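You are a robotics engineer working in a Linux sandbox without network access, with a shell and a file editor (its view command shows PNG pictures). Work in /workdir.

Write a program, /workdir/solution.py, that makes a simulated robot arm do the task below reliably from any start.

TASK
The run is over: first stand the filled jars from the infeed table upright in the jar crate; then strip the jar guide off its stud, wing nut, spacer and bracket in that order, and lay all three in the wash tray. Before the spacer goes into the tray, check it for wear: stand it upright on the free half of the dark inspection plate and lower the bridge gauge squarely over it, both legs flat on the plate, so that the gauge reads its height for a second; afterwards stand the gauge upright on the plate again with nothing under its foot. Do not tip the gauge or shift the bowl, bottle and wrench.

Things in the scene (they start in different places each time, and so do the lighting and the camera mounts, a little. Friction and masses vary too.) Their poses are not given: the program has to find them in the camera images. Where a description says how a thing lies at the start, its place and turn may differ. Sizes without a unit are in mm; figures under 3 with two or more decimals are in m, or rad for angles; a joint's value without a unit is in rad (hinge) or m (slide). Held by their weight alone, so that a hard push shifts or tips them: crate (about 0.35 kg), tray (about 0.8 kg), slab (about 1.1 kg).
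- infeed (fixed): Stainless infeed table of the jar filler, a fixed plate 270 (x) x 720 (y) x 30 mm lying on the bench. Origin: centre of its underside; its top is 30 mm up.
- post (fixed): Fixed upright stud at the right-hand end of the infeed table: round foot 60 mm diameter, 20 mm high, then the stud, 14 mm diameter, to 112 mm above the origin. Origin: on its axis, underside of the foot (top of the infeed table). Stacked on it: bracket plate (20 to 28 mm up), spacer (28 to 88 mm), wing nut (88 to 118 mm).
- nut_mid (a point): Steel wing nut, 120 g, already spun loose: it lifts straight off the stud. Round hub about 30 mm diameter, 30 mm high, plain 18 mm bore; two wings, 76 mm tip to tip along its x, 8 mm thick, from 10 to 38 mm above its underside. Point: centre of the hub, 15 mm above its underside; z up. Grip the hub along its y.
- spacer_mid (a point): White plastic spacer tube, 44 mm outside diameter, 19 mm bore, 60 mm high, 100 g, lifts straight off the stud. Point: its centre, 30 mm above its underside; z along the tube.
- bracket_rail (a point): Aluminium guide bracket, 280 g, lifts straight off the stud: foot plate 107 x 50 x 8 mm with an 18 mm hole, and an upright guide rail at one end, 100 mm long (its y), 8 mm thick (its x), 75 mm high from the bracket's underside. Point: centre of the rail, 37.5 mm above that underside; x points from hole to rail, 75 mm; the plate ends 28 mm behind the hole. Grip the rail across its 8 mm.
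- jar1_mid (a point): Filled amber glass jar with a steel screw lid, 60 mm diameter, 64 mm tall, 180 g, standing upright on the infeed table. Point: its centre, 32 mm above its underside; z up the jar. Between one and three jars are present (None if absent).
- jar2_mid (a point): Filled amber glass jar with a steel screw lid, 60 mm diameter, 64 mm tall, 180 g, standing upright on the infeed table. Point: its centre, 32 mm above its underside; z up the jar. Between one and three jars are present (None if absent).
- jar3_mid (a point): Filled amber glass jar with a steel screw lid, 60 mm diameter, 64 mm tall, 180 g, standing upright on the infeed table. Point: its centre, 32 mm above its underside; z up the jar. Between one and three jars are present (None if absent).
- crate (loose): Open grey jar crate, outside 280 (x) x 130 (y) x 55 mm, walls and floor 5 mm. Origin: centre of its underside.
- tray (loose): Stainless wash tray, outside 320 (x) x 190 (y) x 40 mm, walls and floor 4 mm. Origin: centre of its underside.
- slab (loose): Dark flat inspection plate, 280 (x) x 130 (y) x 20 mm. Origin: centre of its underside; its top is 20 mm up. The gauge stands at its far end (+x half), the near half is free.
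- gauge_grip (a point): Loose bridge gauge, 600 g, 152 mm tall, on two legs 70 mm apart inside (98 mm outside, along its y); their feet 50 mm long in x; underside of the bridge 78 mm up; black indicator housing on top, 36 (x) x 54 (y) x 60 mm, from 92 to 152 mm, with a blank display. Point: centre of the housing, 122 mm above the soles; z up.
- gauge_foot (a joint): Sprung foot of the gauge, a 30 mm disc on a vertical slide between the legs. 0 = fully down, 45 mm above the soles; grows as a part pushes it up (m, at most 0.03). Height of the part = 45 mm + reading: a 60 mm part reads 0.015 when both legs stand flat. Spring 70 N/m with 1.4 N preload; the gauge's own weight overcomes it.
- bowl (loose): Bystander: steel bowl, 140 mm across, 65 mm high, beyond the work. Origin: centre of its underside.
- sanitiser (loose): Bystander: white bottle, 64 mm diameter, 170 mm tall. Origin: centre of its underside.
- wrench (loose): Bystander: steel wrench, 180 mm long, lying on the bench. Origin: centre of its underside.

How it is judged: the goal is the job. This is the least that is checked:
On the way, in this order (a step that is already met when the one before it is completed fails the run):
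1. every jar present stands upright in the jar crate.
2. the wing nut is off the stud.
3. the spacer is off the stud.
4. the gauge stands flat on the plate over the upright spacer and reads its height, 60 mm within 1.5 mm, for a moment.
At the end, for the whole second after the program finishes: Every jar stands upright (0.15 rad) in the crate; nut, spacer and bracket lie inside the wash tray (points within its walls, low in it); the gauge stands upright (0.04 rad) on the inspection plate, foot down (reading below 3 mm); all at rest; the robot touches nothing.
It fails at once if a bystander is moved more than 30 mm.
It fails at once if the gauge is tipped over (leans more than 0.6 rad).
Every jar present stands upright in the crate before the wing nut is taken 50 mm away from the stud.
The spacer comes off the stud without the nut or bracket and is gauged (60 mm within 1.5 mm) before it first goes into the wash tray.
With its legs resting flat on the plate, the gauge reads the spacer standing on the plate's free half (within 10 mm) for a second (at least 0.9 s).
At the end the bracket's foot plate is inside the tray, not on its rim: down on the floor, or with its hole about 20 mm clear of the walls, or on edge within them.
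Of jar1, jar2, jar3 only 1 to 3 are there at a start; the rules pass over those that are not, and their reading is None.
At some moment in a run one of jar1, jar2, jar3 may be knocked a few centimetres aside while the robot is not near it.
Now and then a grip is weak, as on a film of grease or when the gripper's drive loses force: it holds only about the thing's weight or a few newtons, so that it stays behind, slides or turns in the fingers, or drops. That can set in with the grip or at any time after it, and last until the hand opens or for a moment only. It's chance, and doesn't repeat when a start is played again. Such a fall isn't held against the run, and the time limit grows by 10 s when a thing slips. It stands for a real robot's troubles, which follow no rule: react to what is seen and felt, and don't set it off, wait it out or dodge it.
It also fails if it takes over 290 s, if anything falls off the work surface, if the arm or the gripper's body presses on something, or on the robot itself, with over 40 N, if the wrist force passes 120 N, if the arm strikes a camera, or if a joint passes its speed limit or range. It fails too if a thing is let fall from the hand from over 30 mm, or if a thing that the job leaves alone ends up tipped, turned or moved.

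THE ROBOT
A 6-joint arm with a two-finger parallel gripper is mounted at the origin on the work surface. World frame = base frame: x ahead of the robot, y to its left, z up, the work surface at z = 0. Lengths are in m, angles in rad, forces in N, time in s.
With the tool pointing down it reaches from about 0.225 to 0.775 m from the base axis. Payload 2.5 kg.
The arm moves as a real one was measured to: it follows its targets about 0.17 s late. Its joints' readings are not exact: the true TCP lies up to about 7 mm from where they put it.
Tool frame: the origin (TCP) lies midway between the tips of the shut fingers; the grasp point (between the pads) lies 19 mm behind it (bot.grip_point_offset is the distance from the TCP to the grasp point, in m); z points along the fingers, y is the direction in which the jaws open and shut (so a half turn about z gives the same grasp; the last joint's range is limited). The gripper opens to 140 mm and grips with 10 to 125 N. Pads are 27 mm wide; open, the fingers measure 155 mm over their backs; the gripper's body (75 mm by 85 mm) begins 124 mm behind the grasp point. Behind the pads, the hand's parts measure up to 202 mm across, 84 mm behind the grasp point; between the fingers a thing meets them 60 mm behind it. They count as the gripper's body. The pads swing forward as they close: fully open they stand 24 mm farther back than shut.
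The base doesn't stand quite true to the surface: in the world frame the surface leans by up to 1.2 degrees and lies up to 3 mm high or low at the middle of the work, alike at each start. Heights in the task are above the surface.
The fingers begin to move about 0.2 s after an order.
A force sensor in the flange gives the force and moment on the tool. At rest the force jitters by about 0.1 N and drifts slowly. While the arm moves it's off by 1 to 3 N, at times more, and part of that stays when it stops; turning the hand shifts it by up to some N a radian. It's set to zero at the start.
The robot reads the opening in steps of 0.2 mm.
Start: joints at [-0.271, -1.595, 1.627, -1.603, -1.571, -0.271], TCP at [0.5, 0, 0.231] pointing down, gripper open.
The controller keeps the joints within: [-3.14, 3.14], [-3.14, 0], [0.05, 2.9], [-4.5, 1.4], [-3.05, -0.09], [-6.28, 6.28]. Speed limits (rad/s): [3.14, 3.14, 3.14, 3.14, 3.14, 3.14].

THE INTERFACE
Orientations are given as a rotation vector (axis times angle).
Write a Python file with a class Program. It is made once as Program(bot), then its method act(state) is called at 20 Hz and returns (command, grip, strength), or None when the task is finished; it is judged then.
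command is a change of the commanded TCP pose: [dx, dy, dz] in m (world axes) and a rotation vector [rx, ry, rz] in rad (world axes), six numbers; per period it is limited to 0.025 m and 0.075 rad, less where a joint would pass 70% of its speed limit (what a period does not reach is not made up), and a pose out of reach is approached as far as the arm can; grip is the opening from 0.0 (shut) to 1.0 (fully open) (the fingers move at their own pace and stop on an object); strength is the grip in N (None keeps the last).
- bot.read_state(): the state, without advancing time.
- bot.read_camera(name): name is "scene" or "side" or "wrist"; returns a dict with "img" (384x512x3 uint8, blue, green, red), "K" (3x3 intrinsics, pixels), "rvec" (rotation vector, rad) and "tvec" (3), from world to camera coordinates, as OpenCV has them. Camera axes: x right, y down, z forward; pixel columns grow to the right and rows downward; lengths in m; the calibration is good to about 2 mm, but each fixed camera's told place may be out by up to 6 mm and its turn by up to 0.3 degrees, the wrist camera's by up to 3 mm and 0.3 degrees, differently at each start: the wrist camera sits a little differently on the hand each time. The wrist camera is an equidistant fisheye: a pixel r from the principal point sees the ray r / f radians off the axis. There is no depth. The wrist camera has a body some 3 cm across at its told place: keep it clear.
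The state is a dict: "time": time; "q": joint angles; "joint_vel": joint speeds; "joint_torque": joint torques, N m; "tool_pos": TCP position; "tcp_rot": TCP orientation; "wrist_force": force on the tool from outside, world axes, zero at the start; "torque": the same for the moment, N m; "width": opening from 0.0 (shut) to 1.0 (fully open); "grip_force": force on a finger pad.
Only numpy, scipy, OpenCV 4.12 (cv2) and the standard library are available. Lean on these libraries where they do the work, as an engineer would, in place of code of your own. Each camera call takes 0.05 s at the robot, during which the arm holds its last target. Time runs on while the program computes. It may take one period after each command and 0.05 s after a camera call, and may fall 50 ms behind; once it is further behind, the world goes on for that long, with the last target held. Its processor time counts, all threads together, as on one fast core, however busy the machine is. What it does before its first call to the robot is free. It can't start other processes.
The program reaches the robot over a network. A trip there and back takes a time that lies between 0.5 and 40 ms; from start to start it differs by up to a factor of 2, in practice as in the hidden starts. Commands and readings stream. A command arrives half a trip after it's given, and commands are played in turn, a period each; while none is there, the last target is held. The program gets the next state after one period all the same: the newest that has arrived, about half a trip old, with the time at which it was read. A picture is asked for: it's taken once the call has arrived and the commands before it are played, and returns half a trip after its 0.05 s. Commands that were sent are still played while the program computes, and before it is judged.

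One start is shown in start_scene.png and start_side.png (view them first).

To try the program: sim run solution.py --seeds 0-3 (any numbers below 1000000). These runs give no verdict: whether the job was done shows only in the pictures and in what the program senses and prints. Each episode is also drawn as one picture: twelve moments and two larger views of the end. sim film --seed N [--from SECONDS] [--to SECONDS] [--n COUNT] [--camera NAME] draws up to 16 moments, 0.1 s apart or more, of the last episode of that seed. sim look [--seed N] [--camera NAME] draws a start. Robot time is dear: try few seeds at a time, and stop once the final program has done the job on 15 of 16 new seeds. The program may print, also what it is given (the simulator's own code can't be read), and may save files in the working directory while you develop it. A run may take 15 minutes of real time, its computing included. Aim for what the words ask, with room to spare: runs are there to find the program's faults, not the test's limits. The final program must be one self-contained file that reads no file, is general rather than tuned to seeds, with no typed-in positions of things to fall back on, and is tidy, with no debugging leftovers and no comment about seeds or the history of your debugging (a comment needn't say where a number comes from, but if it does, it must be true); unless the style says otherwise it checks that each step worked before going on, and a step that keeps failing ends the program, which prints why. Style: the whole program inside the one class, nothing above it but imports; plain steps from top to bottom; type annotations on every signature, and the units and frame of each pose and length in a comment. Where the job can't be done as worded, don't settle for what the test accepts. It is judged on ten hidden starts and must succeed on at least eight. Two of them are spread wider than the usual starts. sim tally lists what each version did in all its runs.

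View /workdir/start_scene.png

View /workdir/start_side.png

```bash
cd /workdir; ls -la; sim --help; sim run --help; sim look --help; sim film --help; nproc; python3 -V
```

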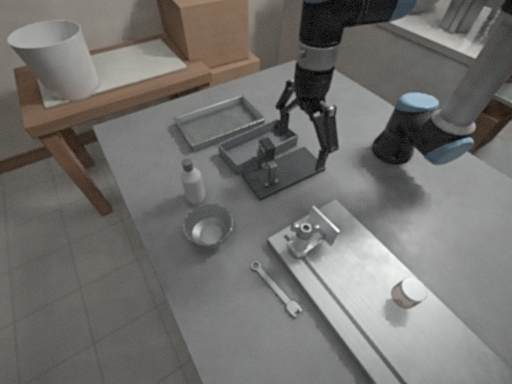

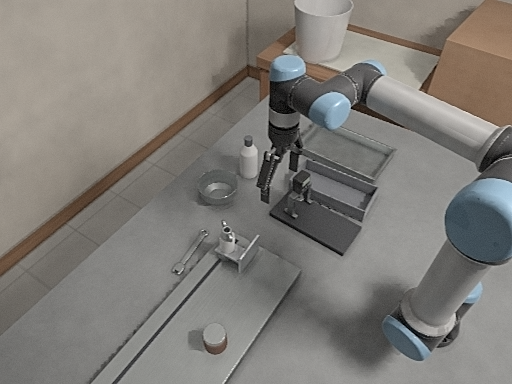

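```text
total 544
drwxr-xr-x  3 agent agent   4096 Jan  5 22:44 .
drwxr-xr-x 23 root  root    4096 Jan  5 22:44 ..
drwxr-xr-x  2 agent agent   4096 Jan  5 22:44 pics
-rw-r--r--  1 agent agent 260494 Jan  1  1970 start_scene.png
-rw-r--r--  1 agent agent 282082 Jan  1  1970 start_side.png
usage: sim [-h] {run,look,film,tally} ...

positional arguments:
  {run,look,film,tally}

options:
  -h, --help            show this help message and exit
usage: sim run [-h] [--seeds SEEDS] [--film] program

positional arguments:
  program

options:
  -h, --help     show this help message and exit
  --seeds SEEDS
  --film
usage: sim look [-h] [--seed SEED] [--camera CAMERA]

options:
  -h, --help       show this help message and exit
  --seed SEED
  --camera CAMERA
usage: sim film [-h] [--seed SEED] [--from START] [--to STOP] [--n N]
                [--camera CAMERA]

options:
  -h, --help       show this help message and exit
  --seed SEED
  --from START
  --to STOP
  --n N
  --camera CAMERA
4
Python 3.13.15
```

```bash
cd /workdir; mkdir -p d; cat > probe0.py <<'E'
import numpy as np, cv2, pickle, time, os
class Program:
    def __init__(s,bot):
        s.bot=bot
        print([a for a in dir(bot) if not a.startswith('_')], bot.grip_point_offset)
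    def act(s,st):
        c={n:s.bot.read_camera(n) for n in ('scene','side','wrist')}
        print(st)
        for n,v in c.items():
            R=cv2.Rodrigues(np.array(v['rvec']))[0]
            print(n,v.keys(),np.round(v['K'],1).tolist(),np.round(-R.T@v['tvec'],4),np.round(R,3).tolist())
        pickle.dump((st,c),open('d/s_%d.pkl'%(time.time()*1000),'wb'))
        print(os.getcwd())
        return None
E
time sim run probe0.py --seeds 0-7; ls d pics; sim tally
```

```text
seed 0: ran (1.46 s)
  peaks (forces smoothed over 0.04 s; joint_speed as a share of its limit): {'wrist_N': 0.02, 'joint_speed': 0.0}
  printed:
    ['MotionError', 'grip_point_offset', 'read_camera', 'read_state'] 0.0188
    {'time': 0.0, 'q': array([-0.271308, -1.5945  ,  1.627212, -1.6035  , -1.5708  , -0.27132 ]), 'joint_vel': array([ 0.00081075, -0.00075052, -0.00164002, -0.0004694 , -0.00173601,
            0.00018365]), 'joint_torque': array([ 2.38384124e-01, -2.28368468e+01, -2.36700742e+01, -2.63474289e+00,
            1.57438118e-02,  8.70858518e-03]), 'tool_pos': array([5.00004331e-01, 1.72920814e-06, 2.31192960e-01]), 'tcp_rot': array([ 3.14159135e+00,  1.88495721e-05, -1.41475399e-05]), 'wrist_force': array([0., 0., 0.]), 'torque': array([-5.09248747e-05, -7.16529256e-04,  4.33435999e-04]), 'grip_force': 0.0, 'width': 1.0003499999999999}
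    scene dict_keys(['img', 'K', 'rvec', 'tvec']) [[267.8, 0.0, 253.1], [0.0, 267.8, 191.3], [0.0, 0.0, 1.0]] [0.8649 0.3699 0.7602] [[-0.84, 0.543, 0.003], [0.431, 0.671, -0.603], [-0.33, -0.505, -0.797]]
    side dict_keys(['img', 'K', 'rvec', 'tvec']) [[417.2, 0.0, 254.0], [0.0, 417.2, 190.6], [0.0, 0.0, 1.0]] [0.1157 0.6968 1.0459] [[-0.83, -0.557, 0.018], [-0.413, 0.593, -0.692], [0.375, -0.581, -0.722]]
    wrist dict_keys(['img', 'K', 'rvec', 'tvec']) [[297.3, 0.0, 256.8], [0.0, 297.3, 189.6], [0.0, 0.0, 1.0]] [0.5705 0.0167 0.4553] [[-0.001, -1.0, -0.001], [-0.977, 0.0, 0.213], [-0.213, 0.001, -0.977]]
    /workdir
seed 1: ran (1.47 s)
  peaks (forces smoothed over 0.04 s; joint_speed as a share of its limit): {'wrist_N': 0.02, 'joint_speed': 0.0}
  printed:
    ['MotionError', 'grip_point_offset', 'read_camera', 'read_state'] 0.0188
    {'time': 0.0, 'q': array([-0.271296, -1.5945  ,  1.6272  , -1.603512, -1.5708  , -0.271296]), 'joint_vel': array([-0.00042253,  0.00011886, -0.00137698,  0.00019862,  0.00169582,
            0.00173976]), 'joint_torque': array([ 2.43082988e-01, -2.28652608e+01, -2.36593498e+01, -2.63152497e+00,
            3.96881753e-02,  2.02195161e-02]), 'tool_pos': array([5.00012430e-01, 5.47645813e-06, 2.31200061e-01]), 'tcp_rot': array([ 3.14158491e+00, -4.52176702e-11,  2.21726809e-05]), 'wrist_force': array([0., 0., 0.]), 'torque': array([0.00830498, 0.00553634, 0.00312941]), 'grip_force': 0.0, 'width': 1.0003499999999999}
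    scene dict_keys(['img', 'K', 'rvec', 'tvec']) [[267.8, 0.0, 253.1], [0.0, 267.8, 191.3], [0.0, 0.0, 1.0]] [0.8677 0.3482 0.722 ] [[-0.816, 0.578, -0.0], [0.461, 0.651, -0.603], [-0.348, -0.492, -0.798]]
    side dict_keys(['img', 'K', 'rvec', 'tvec']) [[417.2, 0.0, 254.0], [0.0, 417.2, 190.6], [0.0, 0.0, 1.0]] [0.1152 0.7112 1.0602] [[-0.848, -0.529, -0.01], [-0.378, 0.619, -0.688], [0.37, -0.58, -0.726]]
    wrist dict_keys(['img', 'K', 'rvec', 'tvec']) [[297.3, 0.0, 256.8], [0.0, 297.3, 189.6], [0.0, 0.0, 1.0]] [0.5705 0.0167 0.4553] [[-0.001, -1.0, -0.001], [-0.977, 0.0, 0.213], [-0.213, 0.001, -0.977]]
    /workdir
seed 2: ran (1.47 s)
  peaks (forces smoothed over 0.04 s; joint_speed as a share of its limit): {'wrist_N': 0.02, 'joint_speed': 0.0}
  printed:
    ['MotionError', 'grip_point_offset', 'read_camera', 'read_state'] 0.0188
    {'time': 0.0, 'q': array([-0.271284, -1.594488,  1.627212, -1.6035  , -1.570812, -0.271284]), 'joint_vel': array([-0.00064493, -0.00099462,  0.00128005,  0.00091631,  0.00083167,
           -0.00112771]), 'joint_torque': array([ 2.38461966e-01, -2.28843610e+01, -2.36709210e+01, -2.63517486e+00,
            1.77099652e-02, -1.55672360e-02]), 'tool_pos': array([5.00004014e-01, 9.53455842e-06, 2.31187179e-01]), 'tcp_rot': array([ 3.14158300e+00,  2.50214418e-10, -3.73586431e-05]), 'wrist_force': array([0., 0., 0.]), 'torque': array([-0.00012749,  0.00120653,  0.00090984]), 'grip_force': 0.0, 'width': 1.0003499999999999}
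    scene dict_keys(['img', 'K', 'rvec', 'tvec']) [[267.8, 0.0, 253.1], [0.0, 267.8, 191.3], [0.0, 0.0, 1.0]] [0.8842 0.376  0.7459] [[-0.831, 0.556, -0.02], [0.445, 0.644, -0.622], [-0.333, -0.526, -0.783]]
    side dict_keys(['img', 'K', 'rvec', 'tvec']) [[417.2, 0.0, 254.0], [0.0, 417.2, 190.6], [0.0, 0.0, 1.0]] [0.1115 0.7153 1.0819] [[-0.833, -0.553, 0.006], [-0.403, 0.6, -0.691], [0.378, -0.579, -0.723]]
    wrist dict_keys(['img', 'K', 'rvec', 'tvec']) [[297.3, 0.0, 256.8], [0.0, 297.3, 189.6], [0.0, 0.0, 1.0]] [0.5705 0.0167 0.4553] [[-0.001, -1.0, -0.001], [-0.977, 0.0, 0.213], [-0.213, 0.001, -0.977]]
    /workdir
seed 3: ran (1.46 s)
  peaks (forces smoothed over 0.04 s; joint_speed as a share of its limit): {'wrist_N': 0.02, 'joint_speed': 0.0}
  printed:
    ['MotionError', 'grip_point_offset', 'read_camera', 'read_state'] 0.0188
    {'time': 0.0, 'q': array([-0.271296, -1.5945  ,  1.6272  , -1.6035  , -1.570776, -0.271296]), 'joint_vel': array([-0.00093863,  0.00069555,  0.00034112,  0.00127132, -0.00060128,
           -0.0007089 ]), 'joint_torque': array([ 2.20326264e-01, -2.29164512e+01, -2.36758026e+01, -2.61086508e+00,
            2.79350352e-02, -3.06614502e-03]), 'tool_pos': array([5.00010666e-01, 1.45331801e-05, 2.31198861e-01]), 'tcp_rot': array([-3.14157405e+00, -5.86392785e-11, -1.41151475e-05]), 'wrist_force': array([0., 0., 0.]), 'torque': array([-0.00653805,  0.00102404,  0.00498412]), 'grip_force': 0.0, 'width': 1.0003499999999999}
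    scene dict_keys(['img', 'K', 'rvec', 'tvec']) [[267.8, 0.0, 253.1], [0.0, 267.8, 191.3], [0.0, 0.0, 1.0]] [0.8834 0.3605 0.7473] [[-0.828, 0.561, -0.01], [0.449, 0.652, -0.611], [-0.336, -0.511, -0.792]]
    side dict_keys(['img', 'K', 'rvec', 'tvec']) [[417.2, 0.0, 254.0], [0.0, 417.2, 190.6], [0.0, 0.0, 1.0]] [0.0952 0.7206 1.0464] [[-0.839, -0.544, 0.014], [-0.391, 0.584, -0.711], [0.379, -0.602, -0.703]]
    wrist dict_keys(['img', 'K', 'rvec', 'tvec']) [[297.3, 0.0, 256.8], [0.0, 297.3, 189.6], [0.0, 0.0, 1.0]] [0.5705 0.0167 0.4553] [[-0.001, -1.0, -0.001], [-0.977, 0.0, 0.213], [-0.213, 0.001, -0.977]]
    /workdir
seed 4: ran (1.47 s)
  peaks (forces smoothed over 0.04 s; joint_speed as a share of its limit): {'wrist_N': 0.02, 'joint_speed': 0.0}
  printed:
    ['MotionError', 'grip_point_offset', 'read_camera', 'read_state'] 0.0188
    {'time': 0.0, 'q': array([-0.271296, -1.594488,  1.627212, -1.603488, -1.5708  , -0.271296]), 'joint_vel': array([-0.00027598,  0.00022679, -0.00036132, -0.00052322, -0.0010721 ,
            0.00060788]), 'joint_torque': array([ 2.34683082e-01, -2.29011733e+01, -2.36758996e+01, -2.62658200e+00,
           -1.66832705e-03, -1.18161943e-02]), 'tool_pos': array([5.00001144e-01, 8.61577707e-06, 2.31185979e-01]), 'tcp_rot': array([-3.14158753e+00, -9.32586085e-11,  5.04676709e-05]), 'wrist_force': array([0., 0., 0.]), 'torque': array([ 0.0011598 , -0.00216921,  0.01015084]), 'grip_force': 0.0, 'width': 1.0003499999999999}
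    scene dict_keys(['img', 'K', 'rvec', 'tvec']) [[267.8, 0.0, 253.1], [0.0, 267.8, 191.3], [0.0, 0.0, 1.0]] [0.881  0.3856 0.7468] [[-0.808, 0.589, -0.009], [0.464, 0.627, -0.626], [-0.364, -0.51, -0.78]]
    side dict_keys(['img', 'K', 'rvec', 'tvec']) [[417.2, 0.0, 254.0], [0.0, 417.2, 190.6], [0.0, 0.0, 1.0]] [0.1309 0.6842 1.075 ] [[-0.853, -0.522, 0.008], [-0.39, 0.627, -0.674], [0.347, -0.578, -0.739]]
    wrist dict_keys(['img', 'K', 'rvec', 'tvec']) [[297.3, 0.0, 256.8], [0.0, 297.3, 189.6], [0.0, 0.0, 1.0]] [0.5705 0.0167 0.4553] [[-0.001, -1.0, -0.001], [-0.977, 0.0, 0.213], [-0.213, 0.001, -0.977]]
    /workdir
seed 5: ran (1.47 s)
  peaks (forces smoothed over 0.04 s; joint_speed as a share of its limit): {'wrist_N': 0.02, 'joint_speed': 0.0}
  printed:
    ['MotionError', 'grip_point_offset', 'read_camera', 'read_state'] 0.0188
    {'time': 0.0, 'q': array([-0.271296, -1.5945  ,  1.6272  , -1.603512, -1.570788, -0.27132 ]), 'joint_vel': array([ 0.00040354,  0.00168666, -0.00072352, -0.00131892,  0.00030069,
            0.00015561]), 'joint_torque': array([ 2.36826395e-01, -2.29408869e+01, -2.36976030e+01, -2.61659487e+00,
           -7.48400547e-03,  1.01291987e-02]), 'tool_pos': array([5.00013536e-01, 9.45192488e-06, 2.31200061e-01]), 'tcp_rot': array([-3.14158883e+00, -3.76991685e-05, -2.72240833e-05]), 'wrist_force': array([0., 0., 0.]), 'torque': array([-0.00976908, -0.00343589, -0.00083344]), 'grip_force': 0.0, 'width': 1.0003499999999999}
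    scene dict_keys(['img', 'K', 'rvec', 'tvec']) [[267.8, 0.0, 253.1], [0.0, 267.8, 191.3], [0.0, 0.0, 1.0]] [0.8712 0.3576 0.7462] [[-0.858, 0.513, 0.011], [0.401, 0.684, -0.61], [-0.32, -0.519, -0.793]]
    side dict_keys(['img', 'K', 'rvec', 'tvec']) [[417.2, 0.0, 254.0], [0.0, 417.2, 190.6], [0.0, 0.0, 1.0]] [0.0982 0.708  1.0657] [[-0.846, -0.533, -0.016], [-0.372, 0.611, -0.699], [0.382, -0.585, -0.715]]
    wrist dict_keys(['img', 'K', 'rvec', 'tvec']) [[297.3, 0.0, 256.8], [0.0, 297.3, 189.6], [0.0, 0.0, 1.0]] [0.5705 0.0167 0.4553] [[-0.001, -1.0, -0.001], [-0.977, 0.0, 0.213], [-0.213, 0.001, -0.977]]
    /workdir
seed 6: ran (1.47 s)
  peaks (forces smoothed over 0.04 s; joint_speed as a share of its limit): {'wrist_N': 0.02, 'joint_speed': 0.0}
  printed:
    ['MotionError', 'grip_point_offset', 'read_camera', 'read_state'] 0.0188
    {'time': 0.0, 'q': array([-0.271308, -1.594512,  1.6272  , -1.6035  , -1.570812, -0.271284]), 'joint_vel': array([-0.00104518,  0.00134209,  0.00027733, -0.00066403, -0.00082031,
            0.00074093]), 'joint_torque': array([ 2.27945162e-01, -2.29034603e+01, -2.36723546e+01, -2.60627602e+00,
            3.84473914e-02,  9.73045053e-03]), 'tool_pos': array([ 5.00006560e-01, -3.17397818e-06,  2.31204642e-01]), 'tcp_rot': array([ 3.14157335e+00, -3.76990732e-05,  1.71213214e-05]), 'wrist_force': array([0., 0., 0.]), 'torque': array([ 0.0012083 , -0.00653762,  0.00450793]), 'grip_force': 0.0, 'width': 1.0003499999999999}
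    scene dict_keys(['img', 'K', 'rvec', 'tvec']) [[267.8, 0.0, 253.1], [0.0, 267.8, 191.3], [0.0, 0.0, 1.0]] [0.8665 0.3641 0.7528] [[-0.828, 0.56, -0.005], [0.451, 0.662, -0.598], [-0.332, -0.497, -0.802]]
    side dict_keys(['img', 'K', 'rvec', 'tvec']) [[417.2, 0.0, 254.0], [0.0, 417.2, 190.6], [0.0, 0.0, 1.0]] [0.1158 0.6974 1.0592] [[-0.838, -0.546, 0.021], [-0.404, 0.593, -0.697], [0.368, -0.593, -0.717]]
    wrist dict_keys(['img', 'K', 'rvec', 'tvec']) [[297.3, 0.0, 256.8], [0.0, 297.3, 189.6], [0.0, 0.0, 1.0]] [0.5705 0.0167 0.4553] [[-0.001, -1.0, -0.001], [-0.977, 0.0, 0.213], [-0.213, 0.001, -0.977]]
    /workdir
seed 7: ran (1.47 s)
  peaks (forces smoothed over 0.04 s; joint_speed as a share of its limit): {'wrist_N': 0.02, 'joint_speed': 0.0}
  printed:
    ['MotionError', 'grip_point_offset', 'read_camera', 'read_state'] 0.0188
    {'time': 0.0, 'q': array([-0.271308, -1.594488,  1.6272  , -1.603524, -1.570788, -0.271308]), 'joint_vel': array([-0.00079224, -0.00012815,  0.00024018,  0.00043346,  0.00122983,
           -0.00084724]), 'joint_torque': array([ 2.34120439e-01, -2.28790301e+01, -2.36899175e+01, -2.58561142e+00,
            1.10679926e-03, -3.00927296e-02]), 'tool_pos': array([5.00018300e-01, 2.12661085e-06, 2.31195481e-01]), 'tcp_rot': array([-3.14158883e+00, -1.02498628e-10, -2.72240833e-05]), 'wrist_force': array([0., 0., 0.]), 'torque': array([ 0.00770409, -0.00268532, -0.00711322]), 'grip_force': 0.0, 'width': 1.0003499999999999}
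    scene dict_keys(['img', 'K', 'rvec', 'tvec']) [[267.8, 0.0, 253.1], [0.0, 267.8, 191.3], [0.0, 0.0, 1.0]] [0.8591 0.3524 0.7213] [[-0.837, 0.547, -0.019], [0.439, 0.652, -0.618], [-0.326, -0.525, -0.786]]
    side dict_keys(['img', 'K', 'rvec', 'tvec']) [[417.2, 0.0, 254.0], [0.0, 417.2, 190.6], [0.0, 0.0, 1.0]] [0.0972 0.6927 1.0664] [[-0.84, -0.542, -0.015], [-0.391, 0.626, -0.675], [0.375, -0.561, -0.738]]
    wrist dict_keys(['img', 'K', 'rvec', 'tvec']) [[297.3, 0.0, 256.8], [0.0, 297.3, 189.6], [0.0, 0.0, 1.0]] [0.5705 0.0167 0.4553] [[-0.001, -1.0, -0.001], [-0.977, 0.0, 0.213], [-0.213, 0.001, -0.977]]
    /workdir
8 run
d:
s_1799214585045.pkl
s_1799214585102.pkl
s_1799214585103.pkl
s_1799214585105.pkl
s_1799214592390.pkl
s_1799214592670.pkl
s_1799214592841.pkl
s_1799214593079.pkl

pics:
version 1, probe0.py: 8 runs, on seeds 0-7; peak wrist force 0 N, highest fall 0 mm, largest shift of a thing to be left alone 0 mm
The program as it stands hasn't run.

real	0m16.267s
user	0m0.066s
sys	0m0.012s
```

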